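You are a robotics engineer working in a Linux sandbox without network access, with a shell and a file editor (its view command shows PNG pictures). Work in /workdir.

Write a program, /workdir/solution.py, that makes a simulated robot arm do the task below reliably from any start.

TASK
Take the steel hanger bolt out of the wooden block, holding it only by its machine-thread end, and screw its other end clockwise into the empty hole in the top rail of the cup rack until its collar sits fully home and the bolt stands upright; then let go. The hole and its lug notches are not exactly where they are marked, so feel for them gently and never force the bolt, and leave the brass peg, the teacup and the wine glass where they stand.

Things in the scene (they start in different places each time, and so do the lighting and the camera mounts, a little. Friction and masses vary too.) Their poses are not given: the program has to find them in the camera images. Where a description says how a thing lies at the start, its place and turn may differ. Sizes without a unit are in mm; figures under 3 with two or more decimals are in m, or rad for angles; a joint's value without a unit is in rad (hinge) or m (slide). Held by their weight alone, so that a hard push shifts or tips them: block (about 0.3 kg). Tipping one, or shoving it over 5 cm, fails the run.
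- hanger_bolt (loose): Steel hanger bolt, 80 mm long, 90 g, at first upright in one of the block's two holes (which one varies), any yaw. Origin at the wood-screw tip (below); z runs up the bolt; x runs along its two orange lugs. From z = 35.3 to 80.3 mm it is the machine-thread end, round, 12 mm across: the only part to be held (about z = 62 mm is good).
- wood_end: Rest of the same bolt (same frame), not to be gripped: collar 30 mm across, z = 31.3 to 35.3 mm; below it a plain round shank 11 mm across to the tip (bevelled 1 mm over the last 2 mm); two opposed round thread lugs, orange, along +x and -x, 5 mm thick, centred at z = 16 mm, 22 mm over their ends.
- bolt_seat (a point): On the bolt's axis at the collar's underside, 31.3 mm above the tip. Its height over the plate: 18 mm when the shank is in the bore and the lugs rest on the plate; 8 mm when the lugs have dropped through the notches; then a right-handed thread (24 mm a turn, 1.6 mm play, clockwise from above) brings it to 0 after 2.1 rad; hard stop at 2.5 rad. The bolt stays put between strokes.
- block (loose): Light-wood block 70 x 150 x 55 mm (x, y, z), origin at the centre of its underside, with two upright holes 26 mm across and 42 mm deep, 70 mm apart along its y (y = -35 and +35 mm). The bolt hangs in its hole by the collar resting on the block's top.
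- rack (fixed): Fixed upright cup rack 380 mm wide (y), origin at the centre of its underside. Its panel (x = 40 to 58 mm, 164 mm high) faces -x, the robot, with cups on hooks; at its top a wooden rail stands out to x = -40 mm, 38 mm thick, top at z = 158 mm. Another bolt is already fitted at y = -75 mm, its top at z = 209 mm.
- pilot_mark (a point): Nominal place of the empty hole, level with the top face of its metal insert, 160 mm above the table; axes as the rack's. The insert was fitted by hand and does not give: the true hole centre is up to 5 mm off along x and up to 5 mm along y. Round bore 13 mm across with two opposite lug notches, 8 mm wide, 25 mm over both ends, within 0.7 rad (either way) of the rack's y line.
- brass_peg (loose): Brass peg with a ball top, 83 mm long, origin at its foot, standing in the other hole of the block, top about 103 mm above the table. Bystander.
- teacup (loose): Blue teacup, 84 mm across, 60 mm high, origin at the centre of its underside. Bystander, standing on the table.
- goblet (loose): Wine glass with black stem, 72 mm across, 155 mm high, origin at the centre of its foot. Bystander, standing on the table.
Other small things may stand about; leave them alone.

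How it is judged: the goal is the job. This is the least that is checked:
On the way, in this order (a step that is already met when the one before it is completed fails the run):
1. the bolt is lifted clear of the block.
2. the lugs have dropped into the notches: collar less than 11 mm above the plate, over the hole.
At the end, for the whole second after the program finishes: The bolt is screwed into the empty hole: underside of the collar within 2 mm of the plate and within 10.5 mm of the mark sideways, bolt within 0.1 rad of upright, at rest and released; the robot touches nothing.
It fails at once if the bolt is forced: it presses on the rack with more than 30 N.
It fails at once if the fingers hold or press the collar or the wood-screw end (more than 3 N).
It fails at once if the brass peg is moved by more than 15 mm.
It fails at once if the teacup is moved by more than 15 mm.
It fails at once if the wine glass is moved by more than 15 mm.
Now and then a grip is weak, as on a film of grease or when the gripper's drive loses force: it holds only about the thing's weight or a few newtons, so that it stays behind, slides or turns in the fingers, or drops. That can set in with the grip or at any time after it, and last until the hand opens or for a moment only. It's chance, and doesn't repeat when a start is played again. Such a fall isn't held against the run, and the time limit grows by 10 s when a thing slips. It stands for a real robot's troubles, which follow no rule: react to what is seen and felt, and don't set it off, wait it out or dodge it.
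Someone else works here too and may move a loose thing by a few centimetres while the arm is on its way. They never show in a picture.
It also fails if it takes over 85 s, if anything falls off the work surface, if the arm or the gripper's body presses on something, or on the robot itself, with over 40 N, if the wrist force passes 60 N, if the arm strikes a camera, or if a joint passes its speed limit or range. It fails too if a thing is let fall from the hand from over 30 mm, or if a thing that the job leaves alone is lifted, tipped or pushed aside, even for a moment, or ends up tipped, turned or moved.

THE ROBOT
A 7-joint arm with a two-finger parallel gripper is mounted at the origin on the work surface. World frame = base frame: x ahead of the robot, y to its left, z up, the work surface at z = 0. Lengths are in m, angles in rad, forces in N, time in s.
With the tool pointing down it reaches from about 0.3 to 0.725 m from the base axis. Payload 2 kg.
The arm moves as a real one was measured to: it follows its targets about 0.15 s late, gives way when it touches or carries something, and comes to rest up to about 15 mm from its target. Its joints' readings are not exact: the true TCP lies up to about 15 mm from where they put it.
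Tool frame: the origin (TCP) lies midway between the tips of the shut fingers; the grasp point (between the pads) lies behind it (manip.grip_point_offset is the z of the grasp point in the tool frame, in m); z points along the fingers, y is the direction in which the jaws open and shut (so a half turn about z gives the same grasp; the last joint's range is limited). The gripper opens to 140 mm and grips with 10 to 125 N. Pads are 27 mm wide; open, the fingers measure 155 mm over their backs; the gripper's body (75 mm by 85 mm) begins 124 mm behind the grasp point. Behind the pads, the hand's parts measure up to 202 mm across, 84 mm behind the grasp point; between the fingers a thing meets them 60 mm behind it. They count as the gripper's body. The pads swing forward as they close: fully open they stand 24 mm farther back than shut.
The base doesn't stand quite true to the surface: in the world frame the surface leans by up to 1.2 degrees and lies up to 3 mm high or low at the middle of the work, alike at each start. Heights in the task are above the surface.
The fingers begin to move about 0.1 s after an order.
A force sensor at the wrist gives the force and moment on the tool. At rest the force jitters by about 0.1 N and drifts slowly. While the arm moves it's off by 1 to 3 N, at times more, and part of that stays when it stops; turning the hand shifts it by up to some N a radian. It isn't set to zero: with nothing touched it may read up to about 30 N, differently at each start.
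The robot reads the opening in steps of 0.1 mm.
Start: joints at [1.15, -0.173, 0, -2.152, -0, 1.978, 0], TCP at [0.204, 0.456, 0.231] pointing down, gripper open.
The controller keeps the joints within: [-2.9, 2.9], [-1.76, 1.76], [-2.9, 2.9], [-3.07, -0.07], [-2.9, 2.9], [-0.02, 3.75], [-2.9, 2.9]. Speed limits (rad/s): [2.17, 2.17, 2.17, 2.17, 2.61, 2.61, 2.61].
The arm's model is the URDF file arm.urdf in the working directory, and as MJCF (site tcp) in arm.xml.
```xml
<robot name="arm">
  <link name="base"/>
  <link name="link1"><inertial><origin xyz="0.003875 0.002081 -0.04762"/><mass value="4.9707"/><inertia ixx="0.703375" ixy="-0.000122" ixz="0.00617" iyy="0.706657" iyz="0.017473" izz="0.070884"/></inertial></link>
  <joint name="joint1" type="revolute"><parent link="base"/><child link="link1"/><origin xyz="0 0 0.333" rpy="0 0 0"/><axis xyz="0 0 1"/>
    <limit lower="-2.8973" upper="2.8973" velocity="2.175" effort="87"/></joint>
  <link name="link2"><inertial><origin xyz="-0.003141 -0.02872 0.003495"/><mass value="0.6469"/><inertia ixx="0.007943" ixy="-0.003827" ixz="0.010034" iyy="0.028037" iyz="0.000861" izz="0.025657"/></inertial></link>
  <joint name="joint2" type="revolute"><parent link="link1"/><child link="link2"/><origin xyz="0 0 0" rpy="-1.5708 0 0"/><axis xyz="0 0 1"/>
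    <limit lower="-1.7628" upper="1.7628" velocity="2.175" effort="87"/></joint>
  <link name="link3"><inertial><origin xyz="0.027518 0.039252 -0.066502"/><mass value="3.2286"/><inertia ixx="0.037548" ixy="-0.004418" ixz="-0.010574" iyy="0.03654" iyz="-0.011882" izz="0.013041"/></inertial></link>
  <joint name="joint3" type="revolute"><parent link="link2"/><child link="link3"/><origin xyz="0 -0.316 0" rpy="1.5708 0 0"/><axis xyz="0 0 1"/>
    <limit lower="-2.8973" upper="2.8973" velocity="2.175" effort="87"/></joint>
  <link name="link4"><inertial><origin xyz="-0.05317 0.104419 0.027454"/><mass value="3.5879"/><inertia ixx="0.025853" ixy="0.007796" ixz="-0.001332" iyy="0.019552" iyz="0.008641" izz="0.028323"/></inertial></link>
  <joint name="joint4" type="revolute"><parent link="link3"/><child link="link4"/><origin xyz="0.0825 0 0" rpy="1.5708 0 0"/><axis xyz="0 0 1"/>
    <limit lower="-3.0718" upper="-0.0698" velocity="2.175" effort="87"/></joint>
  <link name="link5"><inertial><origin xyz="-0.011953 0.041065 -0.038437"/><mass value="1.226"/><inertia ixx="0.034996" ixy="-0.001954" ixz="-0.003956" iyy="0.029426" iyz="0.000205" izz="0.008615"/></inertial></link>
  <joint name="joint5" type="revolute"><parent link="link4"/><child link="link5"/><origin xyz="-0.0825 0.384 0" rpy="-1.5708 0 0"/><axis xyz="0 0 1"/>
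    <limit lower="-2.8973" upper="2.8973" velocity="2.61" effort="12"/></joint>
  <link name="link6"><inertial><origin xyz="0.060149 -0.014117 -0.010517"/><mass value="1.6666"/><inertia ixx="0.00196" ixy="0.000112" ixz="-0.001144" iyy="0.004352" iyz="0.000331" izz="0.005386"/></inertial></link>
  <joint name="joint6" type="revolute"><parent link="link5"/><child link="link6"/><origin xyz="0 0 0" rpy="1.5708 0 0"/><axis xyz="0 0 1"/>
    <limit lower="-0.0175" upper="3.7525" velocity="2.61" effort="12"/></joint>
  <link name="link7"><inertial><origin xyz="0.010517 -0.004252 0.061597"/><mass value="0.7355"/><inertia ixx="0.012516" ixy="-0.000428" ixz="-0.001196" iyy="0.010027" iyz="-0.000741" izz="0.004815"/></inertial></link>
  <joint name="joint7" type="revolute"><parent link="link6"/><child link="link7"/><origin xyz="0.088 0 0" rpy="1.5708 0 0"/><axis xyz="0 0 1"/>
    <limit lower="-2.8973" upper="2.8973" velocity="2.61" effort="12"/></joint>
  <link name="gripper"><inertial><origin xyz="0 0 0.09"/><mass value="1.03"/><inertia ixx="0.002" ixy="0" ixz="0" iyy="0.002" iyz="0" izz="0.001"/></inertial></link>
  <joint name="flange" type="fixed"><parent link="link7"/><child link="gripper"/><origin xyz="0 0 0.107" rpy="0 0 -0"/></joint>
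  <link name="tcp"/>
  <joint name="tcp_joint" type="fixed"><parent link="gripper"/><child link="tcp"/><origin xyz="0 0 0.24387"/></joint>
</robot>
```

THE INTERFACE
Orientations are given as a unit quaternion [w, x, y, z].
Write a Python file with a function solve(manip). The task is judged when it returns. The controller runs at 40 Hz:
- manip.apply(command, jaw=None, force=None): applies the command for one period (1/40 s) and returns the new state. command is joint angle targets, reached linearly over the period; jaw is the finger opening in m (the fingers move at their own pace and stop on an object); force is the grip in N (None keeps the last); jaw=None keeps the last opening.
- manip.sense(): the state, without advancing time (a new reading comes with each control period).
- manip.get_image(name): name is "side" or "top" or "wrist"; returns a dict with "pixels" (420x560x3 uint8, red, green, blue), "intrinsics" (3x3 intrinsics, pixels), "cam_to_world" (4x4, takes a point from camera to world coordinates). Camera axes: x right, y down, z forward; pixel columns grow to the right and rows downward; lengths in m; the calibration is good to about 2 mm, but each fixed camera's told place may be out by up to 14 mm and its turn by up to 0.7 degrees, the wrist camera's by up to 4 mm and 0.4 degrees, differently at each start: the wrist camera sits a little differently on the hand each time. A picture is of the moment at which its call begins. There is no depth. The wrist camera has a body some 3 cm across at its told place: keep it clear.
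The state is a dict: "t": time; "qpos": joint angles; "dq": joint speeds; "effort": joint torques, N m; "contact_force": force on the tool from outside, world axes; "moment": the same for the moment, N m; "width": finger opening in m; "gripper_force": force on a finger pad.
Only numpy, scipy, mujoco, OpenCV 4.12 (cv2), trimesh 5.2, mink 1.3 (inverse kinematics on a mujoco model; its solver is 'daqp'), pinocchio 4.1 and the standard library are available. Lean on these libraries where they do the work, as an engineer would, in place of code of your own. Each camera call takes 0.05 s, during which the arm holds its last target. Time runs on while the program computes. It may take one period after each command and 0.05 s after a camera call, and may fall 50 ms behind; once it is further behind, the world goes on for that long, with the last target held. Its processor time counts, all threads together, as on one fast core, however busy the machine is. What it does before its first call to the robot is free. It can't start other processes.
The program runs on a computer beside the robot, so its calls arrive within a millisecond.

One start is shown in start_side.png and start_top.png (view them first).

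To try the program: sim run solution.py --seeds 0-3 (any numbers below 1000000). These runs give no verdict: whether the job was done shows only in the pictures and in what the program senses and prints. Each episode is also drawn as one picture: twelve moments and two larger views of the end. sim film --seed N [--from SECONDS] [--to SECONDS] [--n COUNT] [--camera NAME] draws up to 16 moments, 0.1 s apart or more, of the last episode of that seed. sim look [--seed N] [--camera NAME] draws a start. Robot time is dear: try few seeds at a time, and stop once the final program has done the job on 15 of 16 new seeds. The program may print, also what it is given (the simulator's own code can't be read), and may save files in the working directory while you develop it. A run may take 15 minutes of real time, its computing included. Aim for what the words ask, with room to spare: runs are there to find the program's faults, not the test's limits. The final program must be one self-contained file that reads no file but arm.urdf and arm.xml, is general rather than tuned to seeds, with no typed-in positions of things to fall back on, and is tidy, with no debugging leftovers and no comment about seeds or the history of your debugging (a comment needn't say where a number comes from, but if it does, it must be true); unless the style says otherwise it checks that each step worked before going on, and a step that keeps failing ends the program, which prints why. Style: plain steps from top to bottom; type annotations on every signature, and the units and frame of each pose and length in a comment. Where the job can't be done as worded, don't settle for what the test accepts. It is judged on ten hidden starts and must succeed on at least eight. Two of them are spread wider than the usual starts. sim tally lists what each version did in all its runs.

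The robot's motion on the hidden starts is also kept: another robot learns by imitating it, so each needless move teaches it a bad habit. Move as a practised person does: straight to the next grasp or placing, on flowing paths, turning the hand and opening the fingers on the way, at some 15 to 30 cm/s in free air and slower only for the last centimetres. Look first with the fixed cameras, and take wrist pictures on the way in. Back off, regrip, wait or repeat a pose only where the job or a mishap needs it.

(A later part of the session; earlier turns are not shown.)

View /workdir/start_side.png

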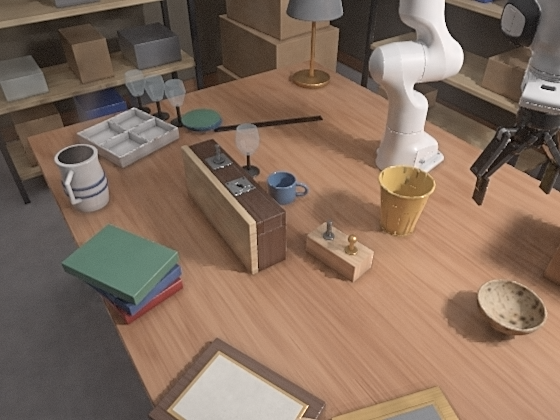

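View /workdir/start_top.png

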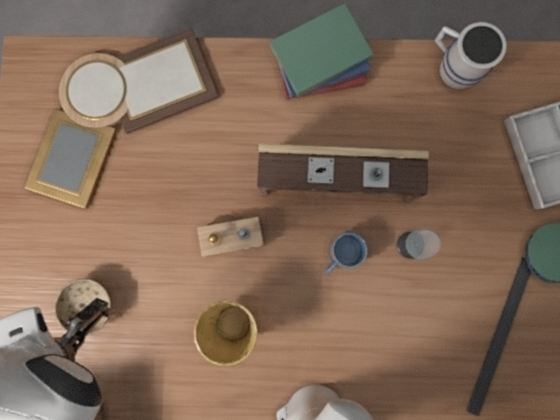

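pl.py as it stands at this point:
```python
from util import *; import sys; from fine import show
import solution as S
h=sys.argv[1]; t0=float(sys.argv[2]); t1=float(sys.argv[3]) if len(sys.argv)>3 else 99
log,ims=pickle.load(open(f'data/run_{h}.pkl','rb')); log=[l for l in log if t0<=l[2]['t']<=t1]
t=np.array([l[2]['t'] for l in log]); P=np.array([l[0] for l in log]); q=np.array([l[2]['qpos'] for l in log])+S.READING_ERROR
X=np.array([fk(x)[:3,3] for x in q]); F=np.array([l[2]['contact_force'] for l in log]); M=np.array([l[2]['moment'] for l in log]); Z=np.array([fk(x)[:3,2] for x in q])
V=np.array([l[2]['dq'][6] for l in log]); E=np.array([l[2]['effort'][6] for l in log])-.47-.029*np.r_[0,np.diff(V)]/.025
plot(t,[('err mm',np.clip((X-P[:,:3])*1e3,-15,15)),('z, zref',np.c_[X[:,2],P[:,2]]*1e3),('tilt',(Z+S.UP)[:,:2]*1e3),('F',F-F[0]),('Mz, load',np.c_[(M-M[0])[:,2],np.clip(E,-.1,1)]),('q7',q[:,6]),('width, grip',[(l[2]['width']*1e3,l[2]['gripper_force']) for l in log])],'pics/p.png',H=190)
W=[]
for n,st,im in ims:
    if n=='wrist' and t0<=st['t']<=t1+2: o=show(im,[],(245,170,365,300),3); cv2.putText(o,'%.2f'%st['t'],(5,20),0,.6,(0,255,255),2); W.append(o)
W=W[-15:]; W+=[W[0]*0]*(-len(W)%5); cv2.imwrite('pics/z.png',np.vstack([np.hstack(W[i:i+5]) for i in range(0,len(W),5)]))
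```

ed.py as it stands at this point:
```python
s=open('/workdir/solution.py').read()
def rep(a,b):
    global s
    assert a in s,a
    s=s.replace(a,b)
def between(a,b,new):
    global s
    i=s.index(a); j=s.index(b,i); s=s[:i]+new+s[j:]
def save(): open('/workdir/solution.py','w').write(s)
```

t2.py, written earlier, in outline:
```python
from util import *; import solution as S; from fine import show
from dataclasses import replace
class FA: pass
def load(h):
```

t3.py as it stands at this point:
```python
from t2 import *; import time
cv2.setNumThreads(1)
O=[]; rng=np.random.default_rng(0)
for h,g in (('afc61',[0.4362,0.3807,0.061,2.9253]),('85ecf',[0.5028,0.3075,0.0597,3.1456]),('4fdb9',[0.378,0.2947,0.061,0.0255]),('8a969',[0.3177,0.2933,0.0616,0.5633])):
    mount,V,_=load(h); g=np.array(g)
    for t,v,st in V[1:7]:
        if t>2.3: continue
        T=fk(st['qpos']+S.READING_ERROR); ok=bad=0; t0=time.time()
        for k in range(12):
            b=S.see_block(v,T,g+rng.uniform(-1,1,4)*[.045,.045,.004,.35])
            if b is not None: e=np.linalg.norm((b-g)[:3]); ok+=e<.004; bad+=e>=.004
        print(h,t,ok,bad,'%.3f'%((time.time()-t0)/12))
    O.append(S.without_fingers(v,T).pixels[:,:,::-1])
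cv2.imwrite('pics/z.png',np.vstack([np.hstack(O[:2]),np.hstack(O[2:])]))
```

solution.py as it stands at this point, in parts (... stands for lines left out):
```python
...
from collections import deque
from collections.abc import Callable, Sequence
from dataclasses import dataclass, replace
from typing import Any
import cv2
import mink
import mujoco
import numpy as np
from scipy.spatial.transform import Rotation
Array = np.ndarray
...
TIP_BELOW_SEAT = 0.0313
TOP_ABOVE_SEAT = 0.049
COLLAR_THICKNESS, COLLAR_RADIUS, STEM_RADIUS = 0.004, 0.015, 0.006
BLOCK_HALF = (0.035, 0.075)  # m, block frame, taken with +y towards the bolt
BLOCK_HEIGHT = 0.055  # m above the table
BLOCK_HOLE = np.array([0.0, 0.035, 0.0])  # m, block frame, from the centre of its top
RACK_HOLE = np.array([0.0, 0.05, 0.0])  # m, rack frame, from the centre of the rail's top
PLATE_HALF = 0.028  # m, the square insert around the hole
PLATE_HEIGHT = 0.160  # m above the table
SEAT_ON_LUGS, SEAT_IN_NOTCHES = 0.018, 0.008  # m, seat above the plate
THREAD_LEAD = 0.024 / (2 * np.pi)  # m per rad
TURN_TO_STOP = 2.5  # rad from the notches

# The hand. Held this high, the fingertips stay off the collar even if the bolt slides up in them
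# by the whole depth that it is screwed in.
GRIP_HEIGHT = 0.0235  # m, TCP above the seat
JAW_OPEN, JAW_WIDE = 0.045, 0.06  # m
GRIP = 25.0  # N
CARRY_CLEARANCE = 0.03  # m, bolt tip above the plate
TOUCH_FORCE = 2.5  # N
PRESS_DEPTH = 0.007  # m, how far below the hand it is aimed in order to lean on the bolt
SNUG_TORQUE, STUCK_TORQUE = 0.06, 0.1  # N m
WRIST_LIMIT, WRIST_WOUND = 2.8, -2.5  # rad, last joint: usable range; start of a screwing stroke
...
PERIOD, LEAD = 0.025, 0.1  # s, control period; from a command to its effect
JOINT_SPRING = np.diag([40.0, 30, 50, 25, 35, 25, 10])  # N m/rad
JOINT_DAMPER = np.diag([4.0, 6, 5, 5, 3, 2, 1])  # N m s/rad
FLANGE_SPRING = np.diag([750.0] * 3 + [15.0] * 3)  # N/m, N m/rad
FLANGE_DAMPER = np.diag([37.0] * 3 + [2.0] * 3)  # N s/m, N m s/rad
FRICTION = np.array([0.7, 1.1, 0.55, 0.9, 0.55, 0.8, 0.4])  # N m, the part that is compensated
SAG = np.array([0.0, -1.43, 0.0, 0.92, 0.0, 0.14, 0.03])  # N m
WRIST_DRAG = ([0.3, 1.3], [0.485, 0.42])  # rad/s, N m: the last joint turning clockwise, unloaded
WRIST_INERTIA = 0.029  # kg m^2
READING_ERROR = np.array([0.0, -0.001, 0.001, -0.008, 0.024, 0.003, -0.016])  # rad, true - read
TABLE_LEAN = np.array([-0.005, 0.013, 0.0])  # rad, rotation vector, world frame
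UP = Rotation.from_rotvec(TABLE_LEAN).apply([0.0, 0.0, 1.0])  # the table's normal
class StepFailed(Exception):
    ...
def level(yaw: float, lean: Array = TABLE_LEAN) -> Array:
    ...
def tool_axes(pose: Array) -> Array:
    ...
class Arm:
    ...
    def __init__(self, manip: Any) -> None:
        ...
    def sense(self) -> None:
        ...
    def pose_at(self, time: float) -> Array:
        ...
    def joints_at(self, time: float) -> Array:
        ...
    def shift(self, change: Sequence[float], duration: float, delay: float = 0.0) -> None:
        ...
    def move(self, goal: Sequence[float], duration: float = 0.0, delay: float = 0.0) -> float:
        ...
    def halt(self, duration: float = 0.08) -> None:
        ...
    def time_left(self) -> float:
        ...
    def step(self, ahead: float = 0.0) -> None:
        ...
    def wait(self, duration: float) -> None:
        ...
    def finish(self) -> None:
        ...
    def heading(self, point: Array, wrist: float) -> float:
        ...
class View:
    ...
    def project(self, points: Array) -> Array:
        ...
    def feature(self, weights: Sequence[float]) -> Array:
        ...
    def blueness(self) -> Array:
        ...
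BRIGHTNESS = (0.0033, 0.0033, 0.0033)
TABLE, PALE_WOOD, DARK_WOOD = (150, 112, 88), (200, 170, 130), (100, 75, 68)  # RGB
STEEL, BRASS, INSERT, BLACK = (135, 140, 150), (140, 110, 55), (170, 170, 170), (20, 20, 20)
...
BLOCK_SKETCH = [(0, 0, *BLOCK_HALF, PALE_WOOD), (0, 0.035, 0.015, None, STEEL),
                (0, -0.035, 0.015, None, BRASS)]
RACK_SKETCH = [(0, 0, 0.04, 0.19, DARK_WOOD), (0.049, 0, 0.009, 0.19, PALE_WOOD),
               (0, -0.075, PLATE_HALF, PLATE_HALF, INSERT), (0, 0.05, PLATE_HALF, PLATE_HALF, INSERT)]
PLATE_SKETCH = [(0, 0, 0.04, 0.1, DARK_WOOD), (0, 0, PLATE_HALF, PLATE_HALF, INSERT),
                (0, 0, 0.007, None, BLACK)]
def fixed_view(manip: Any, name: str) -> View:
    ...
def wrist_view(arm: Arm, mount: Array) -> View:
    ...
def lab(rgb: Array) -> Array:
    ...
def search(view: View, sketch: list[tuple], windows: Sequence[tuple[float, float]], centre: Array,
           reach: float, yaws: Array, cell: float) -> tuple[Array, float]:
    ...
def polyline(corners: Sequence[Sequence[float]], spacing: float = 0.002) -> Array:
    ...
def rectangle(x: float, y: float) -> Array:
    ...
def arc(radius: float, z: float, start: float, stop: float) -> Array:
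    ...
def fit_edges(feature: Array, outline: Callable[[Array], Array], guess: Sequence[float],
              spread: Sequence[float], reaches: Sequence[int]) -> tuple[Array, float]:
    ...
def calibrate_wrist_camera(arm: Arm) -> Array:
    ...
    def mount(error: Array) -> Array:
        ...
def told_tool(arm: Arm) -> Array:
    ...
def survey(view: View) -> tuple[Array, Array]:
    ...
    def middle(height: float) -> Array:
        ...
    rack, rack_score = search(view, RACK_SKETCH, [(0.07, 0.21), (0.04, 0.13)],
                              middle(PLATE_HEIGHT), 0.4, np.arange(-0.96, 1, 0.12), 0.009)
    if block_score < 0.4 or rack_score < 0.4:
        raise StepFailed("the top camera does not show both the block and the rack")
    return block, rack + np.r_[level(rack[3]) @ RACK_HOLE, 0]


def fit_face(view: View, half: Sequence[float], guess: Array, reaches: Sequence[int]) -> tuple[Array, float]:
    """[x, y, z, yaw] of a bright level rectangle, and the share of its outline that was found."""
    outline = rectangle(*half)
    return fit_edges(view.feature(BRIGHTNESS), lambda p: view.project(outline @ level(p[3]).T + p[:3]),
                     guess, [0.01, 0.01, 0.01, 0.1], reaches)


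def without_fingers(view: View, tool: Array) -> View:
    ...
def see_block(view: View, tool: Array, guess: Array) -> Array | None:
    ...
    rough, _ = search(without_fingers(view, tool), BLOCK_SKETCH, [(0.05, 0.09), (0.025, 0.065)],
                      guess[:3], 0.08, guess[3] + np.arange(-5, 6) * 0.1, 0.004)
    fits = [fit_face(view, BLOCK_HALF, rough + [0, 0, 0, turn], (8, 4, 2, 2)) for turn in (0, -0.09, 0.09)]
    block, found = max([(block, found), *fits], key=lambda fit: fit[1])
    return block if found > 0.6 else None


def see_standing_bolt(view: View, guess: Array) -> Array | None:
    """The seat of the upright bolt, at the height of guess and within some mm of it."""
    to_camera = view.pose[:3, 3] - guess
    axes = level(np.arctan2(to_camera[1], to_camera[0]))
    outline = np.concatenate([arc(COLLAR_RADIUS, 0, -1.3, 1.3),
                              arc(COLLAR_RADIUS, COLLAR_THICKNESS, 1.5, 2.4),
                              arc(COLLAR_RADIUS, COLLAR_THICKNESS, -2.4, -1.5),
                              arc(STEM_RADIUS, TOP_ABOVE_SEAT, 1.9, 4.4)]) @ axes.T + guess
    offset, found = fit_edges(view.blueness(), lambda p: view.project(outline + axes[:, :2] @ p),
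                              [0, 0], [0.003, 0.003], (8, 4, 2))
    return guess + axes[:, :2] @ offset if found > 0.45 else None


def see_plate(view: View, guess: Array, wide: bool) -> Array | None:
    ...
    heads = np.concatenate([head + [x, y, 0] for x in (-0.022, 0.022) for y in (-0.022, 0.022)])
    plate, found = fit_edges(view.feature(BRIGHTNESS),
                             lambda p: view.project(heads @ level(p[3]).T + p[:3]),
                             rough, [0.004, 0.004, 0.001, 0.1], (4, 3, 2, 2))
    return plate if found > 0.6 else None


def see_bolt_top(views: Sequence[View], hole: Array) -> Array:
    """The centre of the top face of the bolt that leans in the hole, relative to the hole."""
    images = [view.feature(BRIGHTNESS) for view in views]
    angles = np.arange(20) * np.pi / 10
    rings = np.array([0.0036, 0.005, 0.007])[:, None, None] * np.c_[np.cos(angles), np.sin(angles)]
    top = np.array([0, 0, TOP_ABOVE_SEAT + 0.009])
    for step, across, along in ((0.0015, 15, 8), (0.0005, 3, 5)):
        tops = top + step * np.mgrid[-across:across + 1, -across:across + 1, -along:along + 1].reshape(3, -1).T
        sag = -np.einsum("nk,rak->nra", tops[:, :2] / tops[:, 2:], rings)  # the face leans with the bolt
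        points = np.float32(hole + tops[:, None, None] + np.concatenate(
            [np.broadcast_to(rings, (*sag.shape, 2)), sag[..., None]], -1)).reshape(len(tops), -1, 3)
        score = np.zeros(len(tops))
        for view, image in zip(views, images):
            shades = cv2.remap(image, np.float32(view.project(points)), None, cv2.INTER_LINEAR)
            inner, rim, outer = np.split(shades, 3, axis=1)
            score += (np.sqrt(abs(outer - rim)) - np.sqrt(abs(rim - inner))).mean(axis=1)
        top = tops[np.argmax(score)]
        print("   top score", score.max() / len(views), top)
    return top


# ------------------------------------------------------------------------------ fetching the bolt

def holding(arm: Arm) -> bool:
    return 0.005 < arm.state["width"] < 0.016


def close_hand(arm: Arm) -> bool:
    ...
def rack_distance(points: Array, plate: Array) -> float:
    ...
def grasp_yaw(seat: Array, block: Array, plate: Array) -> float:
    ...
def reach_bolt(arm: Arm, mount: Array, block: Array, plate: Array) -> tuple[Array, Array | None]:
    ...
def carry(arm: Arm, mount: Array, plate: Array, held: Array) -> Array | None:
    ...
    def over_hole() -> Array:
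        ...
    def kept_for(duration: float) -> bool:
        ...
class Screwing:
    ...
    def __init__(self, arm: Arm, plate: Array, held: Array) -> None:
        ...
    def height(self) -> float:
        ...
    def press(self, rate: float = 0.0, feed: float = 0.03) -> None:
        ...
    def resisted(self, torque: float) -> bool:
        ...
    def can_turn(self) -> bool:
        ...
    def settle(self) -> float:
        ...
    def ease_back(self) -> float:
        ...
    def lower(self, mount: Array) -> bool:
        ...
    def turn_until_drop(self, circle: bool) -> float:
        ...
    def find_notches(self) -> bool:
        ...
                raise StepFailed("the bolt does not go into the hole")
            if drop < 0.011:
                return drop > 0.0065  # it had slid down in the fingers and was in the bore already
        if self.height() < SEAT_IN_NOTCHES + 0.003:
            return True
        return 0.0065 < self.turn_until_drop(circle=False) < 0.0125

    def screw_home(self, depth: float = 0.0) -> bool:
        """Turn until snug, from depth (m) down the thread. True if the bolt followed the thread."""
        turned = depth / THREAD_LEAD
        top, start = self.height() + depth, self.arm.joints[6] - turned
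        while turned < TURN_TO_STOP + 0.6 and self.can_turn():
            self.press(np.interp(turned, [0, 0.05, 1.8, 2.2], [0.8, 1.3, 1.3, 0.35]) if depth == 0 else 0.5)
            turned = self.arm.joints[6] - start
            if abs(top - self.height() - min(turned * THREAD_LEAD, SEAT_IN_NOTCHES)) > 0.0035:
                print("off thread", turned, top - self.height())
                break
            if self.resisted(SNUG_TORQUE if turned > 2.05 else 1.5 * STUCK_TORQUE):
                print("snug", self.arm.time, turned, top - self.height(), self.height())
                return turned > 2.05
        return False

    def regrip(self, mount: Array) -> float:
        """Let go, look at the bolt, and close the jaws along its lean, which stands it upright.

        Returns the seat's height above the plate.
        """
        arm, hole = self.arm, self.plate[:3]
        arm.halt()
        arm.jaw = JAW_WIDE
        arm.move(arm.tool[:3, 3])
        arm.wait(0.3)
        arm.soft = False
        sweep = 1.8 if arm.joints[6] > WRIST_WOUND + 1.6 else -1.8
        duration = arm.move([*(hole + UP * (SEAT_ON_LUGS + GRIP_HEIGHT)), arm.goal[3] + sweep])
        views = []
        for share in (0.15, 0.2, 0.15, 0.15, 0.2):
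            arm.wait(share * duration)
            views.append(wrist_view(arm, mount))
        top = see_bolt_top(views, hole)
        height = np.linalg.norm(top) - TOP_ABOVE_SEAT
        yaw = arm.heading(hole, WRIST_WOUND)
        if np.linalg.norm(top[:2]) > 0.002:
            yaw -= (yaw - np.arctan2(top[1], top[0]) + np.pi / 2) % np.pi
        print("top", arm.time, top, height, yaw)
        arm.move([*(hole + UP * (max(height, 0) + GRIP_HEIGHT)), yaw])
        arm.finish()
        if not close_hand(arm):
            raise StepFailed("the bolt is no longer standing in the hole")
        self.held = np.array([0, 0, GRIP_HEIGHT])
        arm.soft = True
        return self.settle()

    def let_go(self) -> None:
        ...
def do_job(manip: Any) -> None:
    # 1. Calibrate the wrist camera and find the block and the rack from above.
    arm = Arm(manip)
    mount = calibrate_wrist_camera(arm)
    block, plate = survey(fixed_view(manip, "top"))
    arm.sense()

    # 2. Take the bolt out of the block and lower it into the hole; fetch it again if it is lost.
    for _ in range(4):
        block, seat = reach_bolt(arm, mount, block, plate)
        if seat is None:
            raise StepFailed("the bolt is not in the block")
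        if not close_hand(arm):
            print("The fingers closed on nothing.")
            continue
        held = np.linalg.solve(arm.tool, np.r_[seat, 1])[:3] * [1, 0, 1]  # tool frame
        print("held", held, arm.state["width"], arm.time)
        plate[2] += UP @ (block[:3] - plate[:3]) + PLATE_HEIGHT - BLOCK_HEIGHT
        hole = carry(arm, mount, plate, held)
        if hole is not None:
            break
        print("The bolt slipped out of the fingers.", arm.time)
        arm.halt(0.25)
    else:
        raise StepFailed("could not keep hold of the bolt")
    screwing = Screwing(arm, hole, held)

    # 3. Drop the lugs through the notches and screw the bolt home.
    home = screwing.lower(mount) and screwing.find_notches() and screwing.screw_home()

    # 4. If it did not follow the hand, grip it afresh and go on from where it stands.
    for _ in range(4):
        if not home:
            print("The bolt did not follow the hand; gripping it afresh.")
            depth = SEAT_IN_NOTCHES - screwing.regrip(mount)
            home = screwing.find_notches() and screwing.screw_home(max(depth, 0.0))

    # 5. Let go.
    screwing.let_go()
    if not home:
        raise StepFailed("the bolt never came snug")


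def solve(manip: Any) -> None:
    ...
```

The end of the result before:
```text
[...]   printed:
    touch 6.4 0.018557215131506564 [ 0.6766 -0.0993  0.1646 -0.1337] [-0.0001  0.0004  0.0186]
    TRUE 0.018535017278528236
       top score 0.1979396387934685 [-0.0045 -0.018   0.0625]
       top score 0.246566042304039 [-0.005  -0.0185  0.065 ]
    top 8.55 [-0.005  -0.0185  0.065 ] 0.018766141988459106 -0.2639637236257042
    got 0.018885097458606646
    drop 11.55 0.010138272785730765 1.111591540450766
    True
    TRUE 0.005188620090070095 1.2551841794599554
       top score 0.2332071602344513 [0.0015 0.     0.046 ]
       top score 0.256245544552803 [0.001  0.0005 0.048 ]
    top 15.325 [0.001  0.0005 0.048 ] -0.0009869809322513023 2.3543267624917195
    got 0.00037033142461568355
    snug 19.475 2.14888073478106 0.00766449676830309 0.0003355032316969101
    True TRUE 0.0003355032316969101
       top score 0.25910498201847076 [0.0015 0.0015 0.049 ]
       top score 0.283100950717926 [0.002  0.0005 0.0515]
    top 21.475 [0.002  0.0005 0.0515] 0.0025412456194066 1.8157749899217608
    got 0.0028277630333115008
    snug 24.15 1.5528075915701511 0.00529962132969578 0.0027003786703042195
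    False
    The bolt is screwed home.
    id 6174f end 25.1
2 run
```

```bash
cd /workdir; cat > x3.py <<'E'

def do_job(manip):
    arm = Arm(manip); mount = calibrate_wrist_camera(arm); block, plate = survey(fixed_view(manip, "top")); arm.sense()
    block, seat = reach_bolt(arm, mount, block, plate); close_hand(arm)
    held = np.linalg.solve(arm.tool, np.r_[seat, 1])[:3] * [1, 0, 1]
    plate[2] += UP @ (block[:3] - plate[:3]) + PLATE_HEIGHT - BLOCK_HEIGHT
    sc = Screwing(arm, carry(arm, mount, plate, held), held); sc.lower(mount)
    print(sc.find_notches(), sc.height()); q = arm.joints[6]
    def touch(p):
        arm.halt(); arm.jaw=.045; arm.wait(.3); arm.soft=False; arm.move([*arm.goal[:2], p[2]+.068]); arm.finish(); arm.jaw=0; arm.move(p+UP*.064); arm.finish(); arm.wait(.3); f=arm.state['contact_force'][2]
        while arm.state['contact_force'][2]-f<2 and arm.tool[2,3]>p[2]+.04: arm.shift(-UP*.012*PERIOD,.2); arm.step()
        print('TOUCH', UP@(arm.tool[:3,3]-p)-.049); arm.halt(); arm.move(p+UP*.066); arm.finish()
    while arm.joints[6] < q + 0.9 and sc.can_turn(): sc.press(.8)
    print('TRUE', sc.settle(), arm.joints[6] - q)
    touch(sc.plate[:3])
    h=sc.regrip(mount); print('got', h); q=arm.joints[6]
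    while arm.joints[6] < q + 2 and not sc.resisted(.15) and sc.can_turn(): sc.press(.4)
    print('turned', arm.joints[6]-q, h-sc.height())
    touch(sc.plate[:3]); h=sc.regrip(mount); print('got', h)
    touch(sc.plate[:3]+level(sc.plate[3])@[0,-.125,0])
E
cat solution.py x3.py rec.py > dev.py; sim run dev.py --seeds 11 | grep -vE "^    [0-9]+\.[0-9]{2} \[.*\] \[.*\]|drawn"; python pl.py 49527 5
```

View /workdir/pics/z.png

```text
seed 11: ran (28.86 s, 0.33 s of it while the program computed)
  peaks (forces smoothed over 0.04 s; joint_speed as a share of its limit): {'wrist_N': 6.7, 'joint_speed': 0.79}
  printed:
    touch 5.5417 0.018415719042639472 [ 0.5491  0.0474  0.1641 -0.2487] [-0.0002 -0.      0.0184]
    drop 7.0917 0.009854825368887061 -1.4764592821759186
    True 0.008631484400110755
    TRUE 0.0055757202748373084 1.060576142018325
    TOUCH -0.0008190217943843531
       top score 0.20510947704315186 [ 0.0045 -0.0045  0.07  ]
       top score 0.23523636162281036 [ 0.005  -0.0045  0.0695]
    top 14.1917 [ 0.005  -0.0045  0.0695] 0.020824780701410014 0.8379812250083898
    got 0.020548988126840802
    turned 0.2321645077481742 0.0002600399184714379
    TOUCH -0.0008012043594342252
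       top score 0.21919261217117308 [0.0015 0.0015 0.052 ]
       top score 0.23158058226108552 [0.0015 0.0015 0.0515]
    top 22.4583 [0.0015 0.0015 0.0515] 0.002543670804474145 2.356194490192345
    got 0.003300667400927015
    TOUCH -0.0007687034195481904
    The bolt is screwed home.
    id 49527 end 27.5
1 run
```

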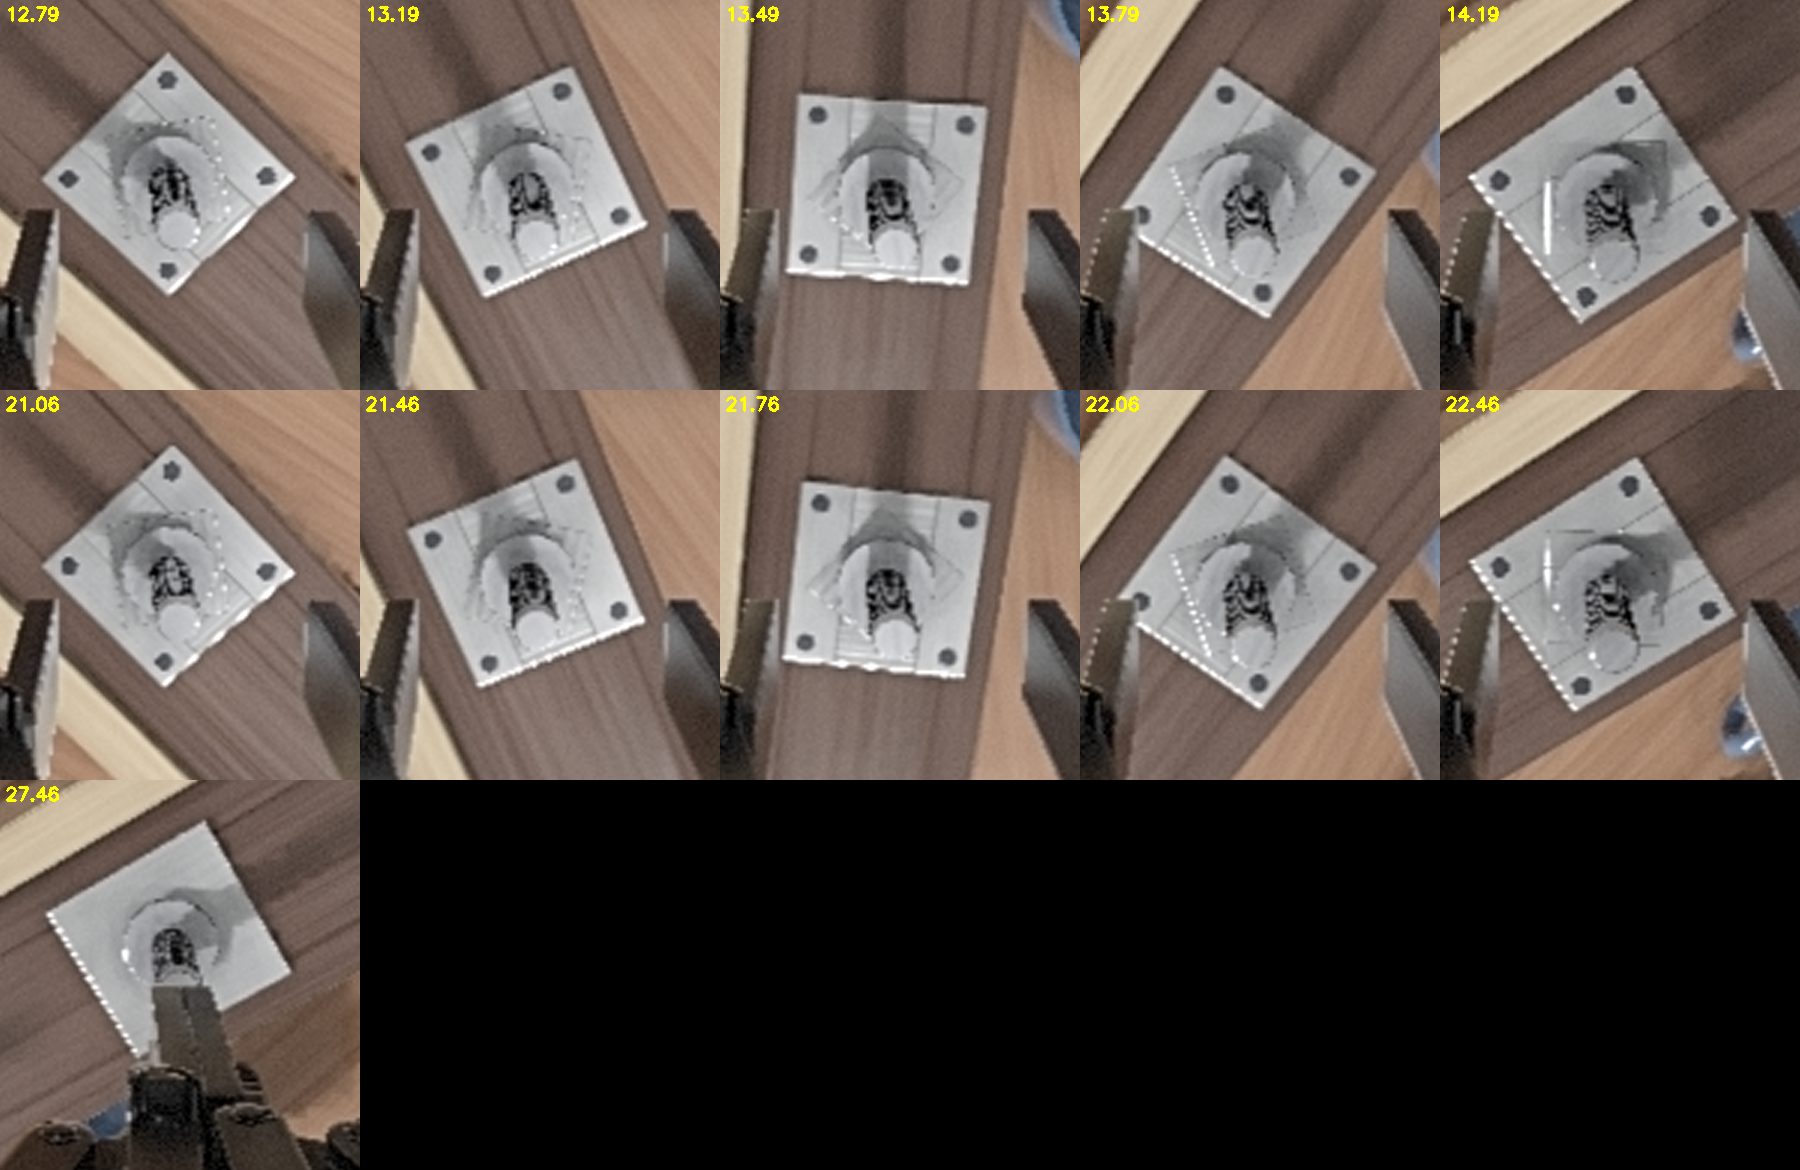

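```bash
cd /workdir; python - <<'E'
from ed import *
between("def see_bolt_top","# ------------------------------------------------------------------------------ fetching",'''def see_bolt_top(views: Sequence[View], plate: Array) -> Array:
    """The centre of the top face of the bolt that leans in the hole, relative to the hole.

    Of a grid of places, the one where all views show a smooth disc at the end of a rough stem.
    """
    clues = []
    for view in views:
        seen = see_plate(view, plate, wide=False)
        shade = view.feature(BRIGHTNESS)
        roughness = cv2.GaussianBlur(np.minimum(abs(cv2.Laplacian(shade, cv2.CV_32F)), 0.1), (0, 0), 1)
        clues.append((view, (plate if seen is None else seen)[:3], shade, roughness))
    angles = np.arange(16) * np.pi / 8
    rings = np.concatenate([r * np.c_[np.cos(angles), np.sin(angles)] for r in (0.003, 0.005, 0.007)])
    top = np.array([0, 0, TOP_ABOVE_SEAT + 0.008])
    for step, across, along in ((0.002, 11, 6), (0.0005, 3, 5)):
        grid = np.mgrid[-across:across + 1, -across:across + 1, -along:along + 1].reshape(3, -1).T
        tops = top + step * grid
        slopes = tops / tops[:, 2:]
        face = tops[:, None] + np.dstack([np.broadcast_to(rings, (len(tops), 48, 2)), -slopes[:, :2] @ rings.T])
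        stem = tops[:, None] - slopes[:, None] * np.linspace(0.022, 0.042, 6)[:, None]
        score = np.zeros(len(tops))
        for view, hole, shade, roughness in clues:
            pixels = np.float32(view.project(hole + np.hstack([face, stem])))
            inner, rim, outer = np.split(cv2.remap(shade, pixels[:, :48], None, cv2.INTER_LINEAR), 3, 1)
            rough = cv2.remap(roughness, pixels, None, cv2.INTER_LINEAR)
            score += (np.sqrt(abs(outer - rim)) - np.sqrt(abs(rim - inner))).mean(1)
            score += 3 * (rough[:, 48:].mean(1) - rough[:, :16].mean(1))
        top = tops[np.argmax(score)]
        far = np.linalg.norm(tops - top, axis=1) > 0.008
        print("   top score", score.max() / len(views), top, far.any() and (score[far].max() / len(views), tops[far][score[far].argmax()]))
    return top


''')
rep("see_bolt_top(views, hole)","see_bolt_top(views, self.plate)")
between("    def screw_home","    def regrip",'''    def screw_home(self) -> bool:
        """Turn from the notches until snug. True if the bolt followed the thread all the way."""
        top, start, turned = self.height(), self.arm.joints[6], 0.0
        while turned < TURN_TO_STOP + 0.4 and self.can_turn():
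            self.press(np.interp(turned, [0, 0.05, 1.8, 2.2], [0.8, 1.3, 1.3, 0.35]))
            turned = self.arm.joints[6] - start
            if abs(top - self.height() - min(turned * THREAD_LEAD, SEAT_IN_NOTCHES)) > 0.0035:
                print("off thread", turned, top - self.height())
                break
            if self.resisted(SNUG_TORQUE if turned > TURN_TO_HOME else 1.5 * STUCK_TORQUE):
                print("snug", self.arm.time, turned, top - self.height(), self.height())
                return turned > TURN_TO_HOME
        return False

    def tighten(self) -> bool:
        """Turn a bolt that is nearly home until it is snug."""
        end = self.arm.joints[6] + 1.8
        while self.arm.joints[6] < end and self.can_turn():
            self.press(0.35)
            if self.resisted(STUCK_TORQUE):
                print("tight", self.arm.joints[6] - end + 1.8)
                return True
        return False

''')
rep("TURN_TO_STOP = 2.5  # rad from the notches","TURN_TO_HOME, TURN_TO_STOP = 2.1, 2.5  # rad from the notches")
between("            depth = SEAT_IN","    # 5. Let go",'''            if screwing.regrip(mount) < SEAT_IN_NOTCHES / 2:
                home = screwing.tighten()
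            else:
                home = screwing.find_notches() and screwing.screw_home()

''')
save()
E
cat > t7.py <<'E'
from t2 import *; import time
for h,p,ends in (('cc87b',[0.5384,0.08,0.1637,-0.1754],(8.05,15.24,20.11)),('6174f',[0.6766,-0.0993,0.1646,-0.1337],(8.55,15.33,21.48)),('49527',[0.5491,0.0474,0.1641,-0.2487],(14.19,22.46))):
    mount,V,_=load(h)
    for e in ends:
        vs=[v for t,v,_ in V if e-1.6<t<e+.03]; t=time.time(); print(h,len(vs),S.see_bolt_top(vs,np.array(p))*1e3,time.time()-t)
E
python t7.py
```

```text
   top score 0.36829124167561533 [ 0.01  -0.012  0.059] (np.float64(0.2615306869149208), array([ 0.01 , -0.014,  0.067]))
   top score 0.39860667772591113 [ 0.0105 -0.0125  0.0615] False
cc87b 5 [ 10.5 -12.5  61.5] 0.37250804901123047
   top score 0.3733756959438324 [0.002 0.    0.047] (np.float64(0.3010766223073006), array([0.   , 0.002, 0.055]))
   top score 0.46370659321546553 [0.001  0.     0.0475] False
cc87b 5 [ 1.   0.  47.5] 0.24981379508972168
   top score 0.3326323002576828 [0.    0.    0.051] (np.float64(0.2643647536635399), array([ 0.002, -0.004,  0.061]))
   top score 0.38848219364881514 [0.0005 0.001  0.0495] False
cc87b 5 [ 0.5  1.  49.5] 0.21514439582824707
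   top score 0.2390612430870533 [-0.006 -0.018  0.063] (np.float64(0.1982356272637844), array([-0.016, -0.012,  0.069]))
   top score 0.30036910325288774 [-0.0055 -0.0185  0.0645] False
6174f 5 [ -5.5 -18.5  64.5] 0.2062852382659912
   top score 0.30705358237028124 [0.    0.002 0.051] (np.float64(0.23430262506008148), array([0.004, 0.004, 0.061]))
   top score 0.36503196209669114 [0.0005 0.0015 0.05  ] False
6174f 5 [ 0.5  1.5 50. ] 0.20490479469299316
   top score 0.36935660541057586 [0.002 0.    0.051] (np.float64(0.27274437695741655), array([ 0.   , -0.002,  0.059]))
   top score 0.402711421251297 [0.002  0.0005 0.051 ] False
6174f 5 [ 2.   0.5 51. ] 0.21010136604309082
   top score 0.3190910920500755 [0.002 0.    0.055] (np.float64(0.31885180771350863), array([0.   , 0.002, 0.047]))
   top score 0.3601782634854317 [0.001  0.0005 0.0525] False
49527 5 [ 1.   0.5 52.5] 0.2368156909942627
   top score 0.34093658477067945 [0.    0.002 0.047] (np.float64(0.3224276900291443), array([0.002, 0.   , 0.055]))
   top score 0.3885886788368225 [0.001  0.0015 0.0485] False
49527 5 [ 1.   1.5 48.5] 0.2121446132659912
```

```bash
cd /workdir; python - <<'E'
from ed import *
rep("((0.002, 11, 6), (0.0005, 3, 5))","((0.002, 11, 6), (0.0005, 4, 10))")
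between("def fit_face","def see_standing_bolt",'''def finger_mask(view: View, tool: Array) -> Array:
    """Where the fingers, opened to JAW_OPEN, cover the wrist picture."""
    finger = np.array([(-0.014, 0.021, -0.003), (-0.014, 0.031, -0.003), (-0.016, 0.036, -0.06),
                       (-0.014, 0.06, -0.065), (-0.014, 0.065, -0.14), (0.016, 0.008, -0.12),
                       (0.014, 0.021, -0.003)])  # tool frame
    mask = np.zeros(view.pixels.shape[:2], np.uint8)
    for side in (1, -1):
        corners = view.project(finger * [1, side, 1] @ tool[:3, :3].T + tool[:3, 3])
        cv2.fillConvexPoly(mask, cv2.convexHull(np.int32(corners)), 1)
    return mask


def see_block(view: View, tool: Array, guess: Array) -> Array | None:
    """[x, y, z, yaw] of the block's top, which may have been moved since it was last seen."""
    fingers, shade = finger_mask(view, tool), view.feature(BRIGHTNESS)
    edges = rectangle(*BLOCK_HALF)

    def fit(start: Array) -> tuple[Array, float]:
        pixels = np.float32(view.project(edges[:, :1] @ level(start[3]).T + start[:3]))
        shown = edges[cv2.remap(fingers, pixels, None, cv2.INTER_NEAREST, borderValue=1)[:, 0] == 0]
        if len(shown) < 0.35 * len(edges):
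            return start, 0.0
        pose, share = fit_edges(shade, lambda p: view.project(shown @ level(p[3]).T + p[:3]), start,
                                [0.01, 0.01, 0.003, 0.1], (8, 4, 2, 2))
        return pose, share if abs(pose[2] - guess[2]) < 0.012 else 0.0

    block, found = fit(guess)
    if found < 0.85:
        colour = np.median(view.pixels[::10, ::10], axis=(0, 1)).astype(np.uint8)
        plain = replace(view, pixels=np.where(fingers[..., None], colour, view.pixels))
        rough, _ = search(plain, BLOCK_SKETCH, [(0.05, 0.09), (0.025, 0.065)], guess[:3], 0.08,
                          guess[3] + np.arange(-5, 6) * 0.1, 0.004)
        fits = [(block, found)] + [fit(rough + [0, 0, 0, turn]) for turn in (0, -0.09, 0.09)]
        block, found = max(fits, key=lambda pair: pair[1])
    return block if found > 0.7 else None


''')
save()
E
cat > t3.py <<'E'
from t2 import *; import time,glob
cv2.setNumThreads(1)
rng=np.random.default_rng(0); fe=S.fit_edges; F=[]
def spy(*a): r=fe(*a); F.append(r[1]); return r
S.fit_edges=spy
for f in sorted(glob.glob('data/run_*.pkl')):
    h=f[9:14]; mount,V,log=load(h); ims=pickle.load(open(f,'rb'))[1]; im=ims[1][2]
    g,_=S.survey(S.View(im['pixels'],im['intrinsics'],im['cam_to_world'])); out=[]
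    for t,v,st in V[1:]:
        if st['width']<.03 or t>3.2: break
        T=fk(st['qpos']+S.READING_ERROR); F.clear(); b=S.see_block(v,T,g); f0=max(F,default=0); n=len(F)
        if b is None: out.append('None'); continue
        g=b; seat=g[:3]+S.level(g[3])@S.BLOCK_HOLE; bolt=S.see_standing_bolt(v,seat); fb=F[-1]; ok=bad=0
        S.see_standing_bolt(v,g[:3]-S.level(g[3])@S.BLOCK_HOLE); fp=F[-1]
        for k in range(3):
            b=S.see_block(v,T,g+rng.uniform(-1,1,4)*[.045,.045,.002,.35]*rng.choice([.3,1]))
            if b is not None: e=np.linalg.norm((b-g)[:3]); ok+=e<.004; bad+=e>=.004
        out.append('%.1f f%.2f%s b%.2f p%.2f %d%s'%((S.UP@g[:3])*1e3,f0,'*'*(n>1),fb,fp,ok,'BAD'*int(bad)))
    print(h,' | '.join(out))
E
python t3.py
```

```text
22d7f 68.4 f0.98 b0.67 p0.14 3 | None | 66.5 f1.00 b0.83 p0.29 3 | 66.4 f1.00 b0.80 p0.22 3 | 66.9 f1.00 b0.71 p0.27 3 | 66.8 f1.00 b0.72 p0.36 3 | 66.8 f0.92 b0.70 p0.37 3
49527 73.0 f0.77* b0.55 p0.00 3 | 73.7 f0.73* b0.71 p0.07 3 | 71.6 f0.81* b0.82 p0.13 3 | 67.5 f0.99 b0.81 p0.08 3 | 66.4 f1.00 b0.71 p0.12 3 | 66.6 f1.00 b0.69 p0.10 3
4fdb9 67.2 f1.00 b0.59 p0.08 3 | 67.1 f1.00 b0.65 p0.17 3 | 67.9 f0.98 b0.55 p0.24 3 | 67.5 f0.98 b0.72 p0.13 3 | 67.3 f1.00 b0.71 p0.11 3 | 67.5 f1.00 b0.64 p0.11 3
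6174f 67.5 f1.00* b0.77 p0.13 3 | 67.9 f1.00 b0.89 p0.14 3 | 68.5 f0.97 b1.00 p0.19 3 | 68.5 f0.93 b0.81 p0.16 3 | 68.4 f1.00 b0.70 p0.06 3 | 68.3 f1.00 b0.66 p0.02 3
85ecf 68.0 f1.00 b0.59 p0.07 3 | 66.8 f1.00 b0.80 p0.13 3 | 67.6 f1.00 b0.88 p0.29 3 | 67.8 f1.00 b0.76 p0.34 3 | 67.6 f1.00 b0.78 p0.31 3 | 68.9 f0.90 b0.60 p0.39 3 | 68.0 f0.82* b0.64 p0.55 0 | 67.0 f0.80* b0.65 p0.54 1BAD | 66.8 f0.83* b0.63 p0.57 0 | 66.8 f0.82* b0.66 p0.57 1
8a969 67.5 f0.97* b1.00 p0.11 3 | 67.4 f1.00 b0.81 p0.07 3 | 67.3 f1.00 b0.67 p0.14 3 | 67.3 f1.00 b0.78 p0.00 3 | 67.4 f1.00 b0.67 p0.00 3 | 67.2 f1.00 b0.63 p0.01 3
ada29 70.6 f0.89 b0.60 p0.14 3 | None | 66.6 f0.99 b0.80 p0.18 3 | 66.7 f0.99 b0.73 p0.22 3 | 66.5 f1.00 b0.71 p0.12 3 | 66.3 f1.00 b0.71 p0.17 3
afc61 69.9 f1.00 b0.83 p0.25 3 | 70.0 f1.00 b0.63 p0.13 3 | 68.5 f1.00 b0.86 p0.28 3 | 68.6 f0.97 b0.58 p0.36 3 | 68.3 f0.99 b0.66 p0.39 3 | 68.5 f0.97 b0.59 p0.43 1 | 68.1 f0.96 b0.53 p0.53 0 | 68.0 f0.94 b0.59 p0.49 0
b6adc 66.8 f1.00 b0.73 p0.14 3 | 67.0 f1.00 b0.69 p0.19 3 | 67.8 f0.96 b0.81 p0.18 3 | 66.8 f0.98 b0.64 p0.25 3 | 66.1 f0.98 b0.65 p0.25 3 | 64.9 f0.87 b0.70 p0.11 3
bf930 68.5 f1.00 b0.65 p0.08 3 | 68.8 f1.00 b0.69 p0.12 3 | 68.2 f1.00 b0.75 p0.17 3 | 68.1 f1.00 b0.75 p0.23 3 | 67.9 f1.00 b0.75 p0.30 3 | 67.6 f1.00 b0.73 p0.20 3 | 68.3 f1.00 b0.72 p0.17 3
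cc87b 68.6 f1.00 b0.88 p0.67 3 | 68.4 f1.00 b1.00 p0.61 3 | 68.5 f1.00 b1.00 p0.49 3 | 68.0 f0.97 b0.93 p0.47 3 | 68.0 f1.00 b0.89 p0.47 3 | 67.7 f0.92 b0.83 p0.45 3
d0b87 68.1 f0.96* b0.90 p0.14 3 | 66.0 f0.97 b0.80 p0.11 3 | 65.8 f0.92 b0.99 p0.12 3 | 66.2 f0.91 b0.78 p0.22 3 | 66.2 f0.98 b0.73 p0.29 3 | 66.1 f0.89 b0.66 p0.18 3
d5b3c 67.4 f1.00 b0.72 p0.10 3 | 68.2 f0.99 b0.64 p0.17 3 | 68.2 f0.98 b0.58 p0.16 3 | 67.9 f0.93 b0.57 p0.16 3 | 67.8 f0.85 b0.54 p0.08 3 | 67.6 f0.83* b0.63 p0.07 2BAD
```

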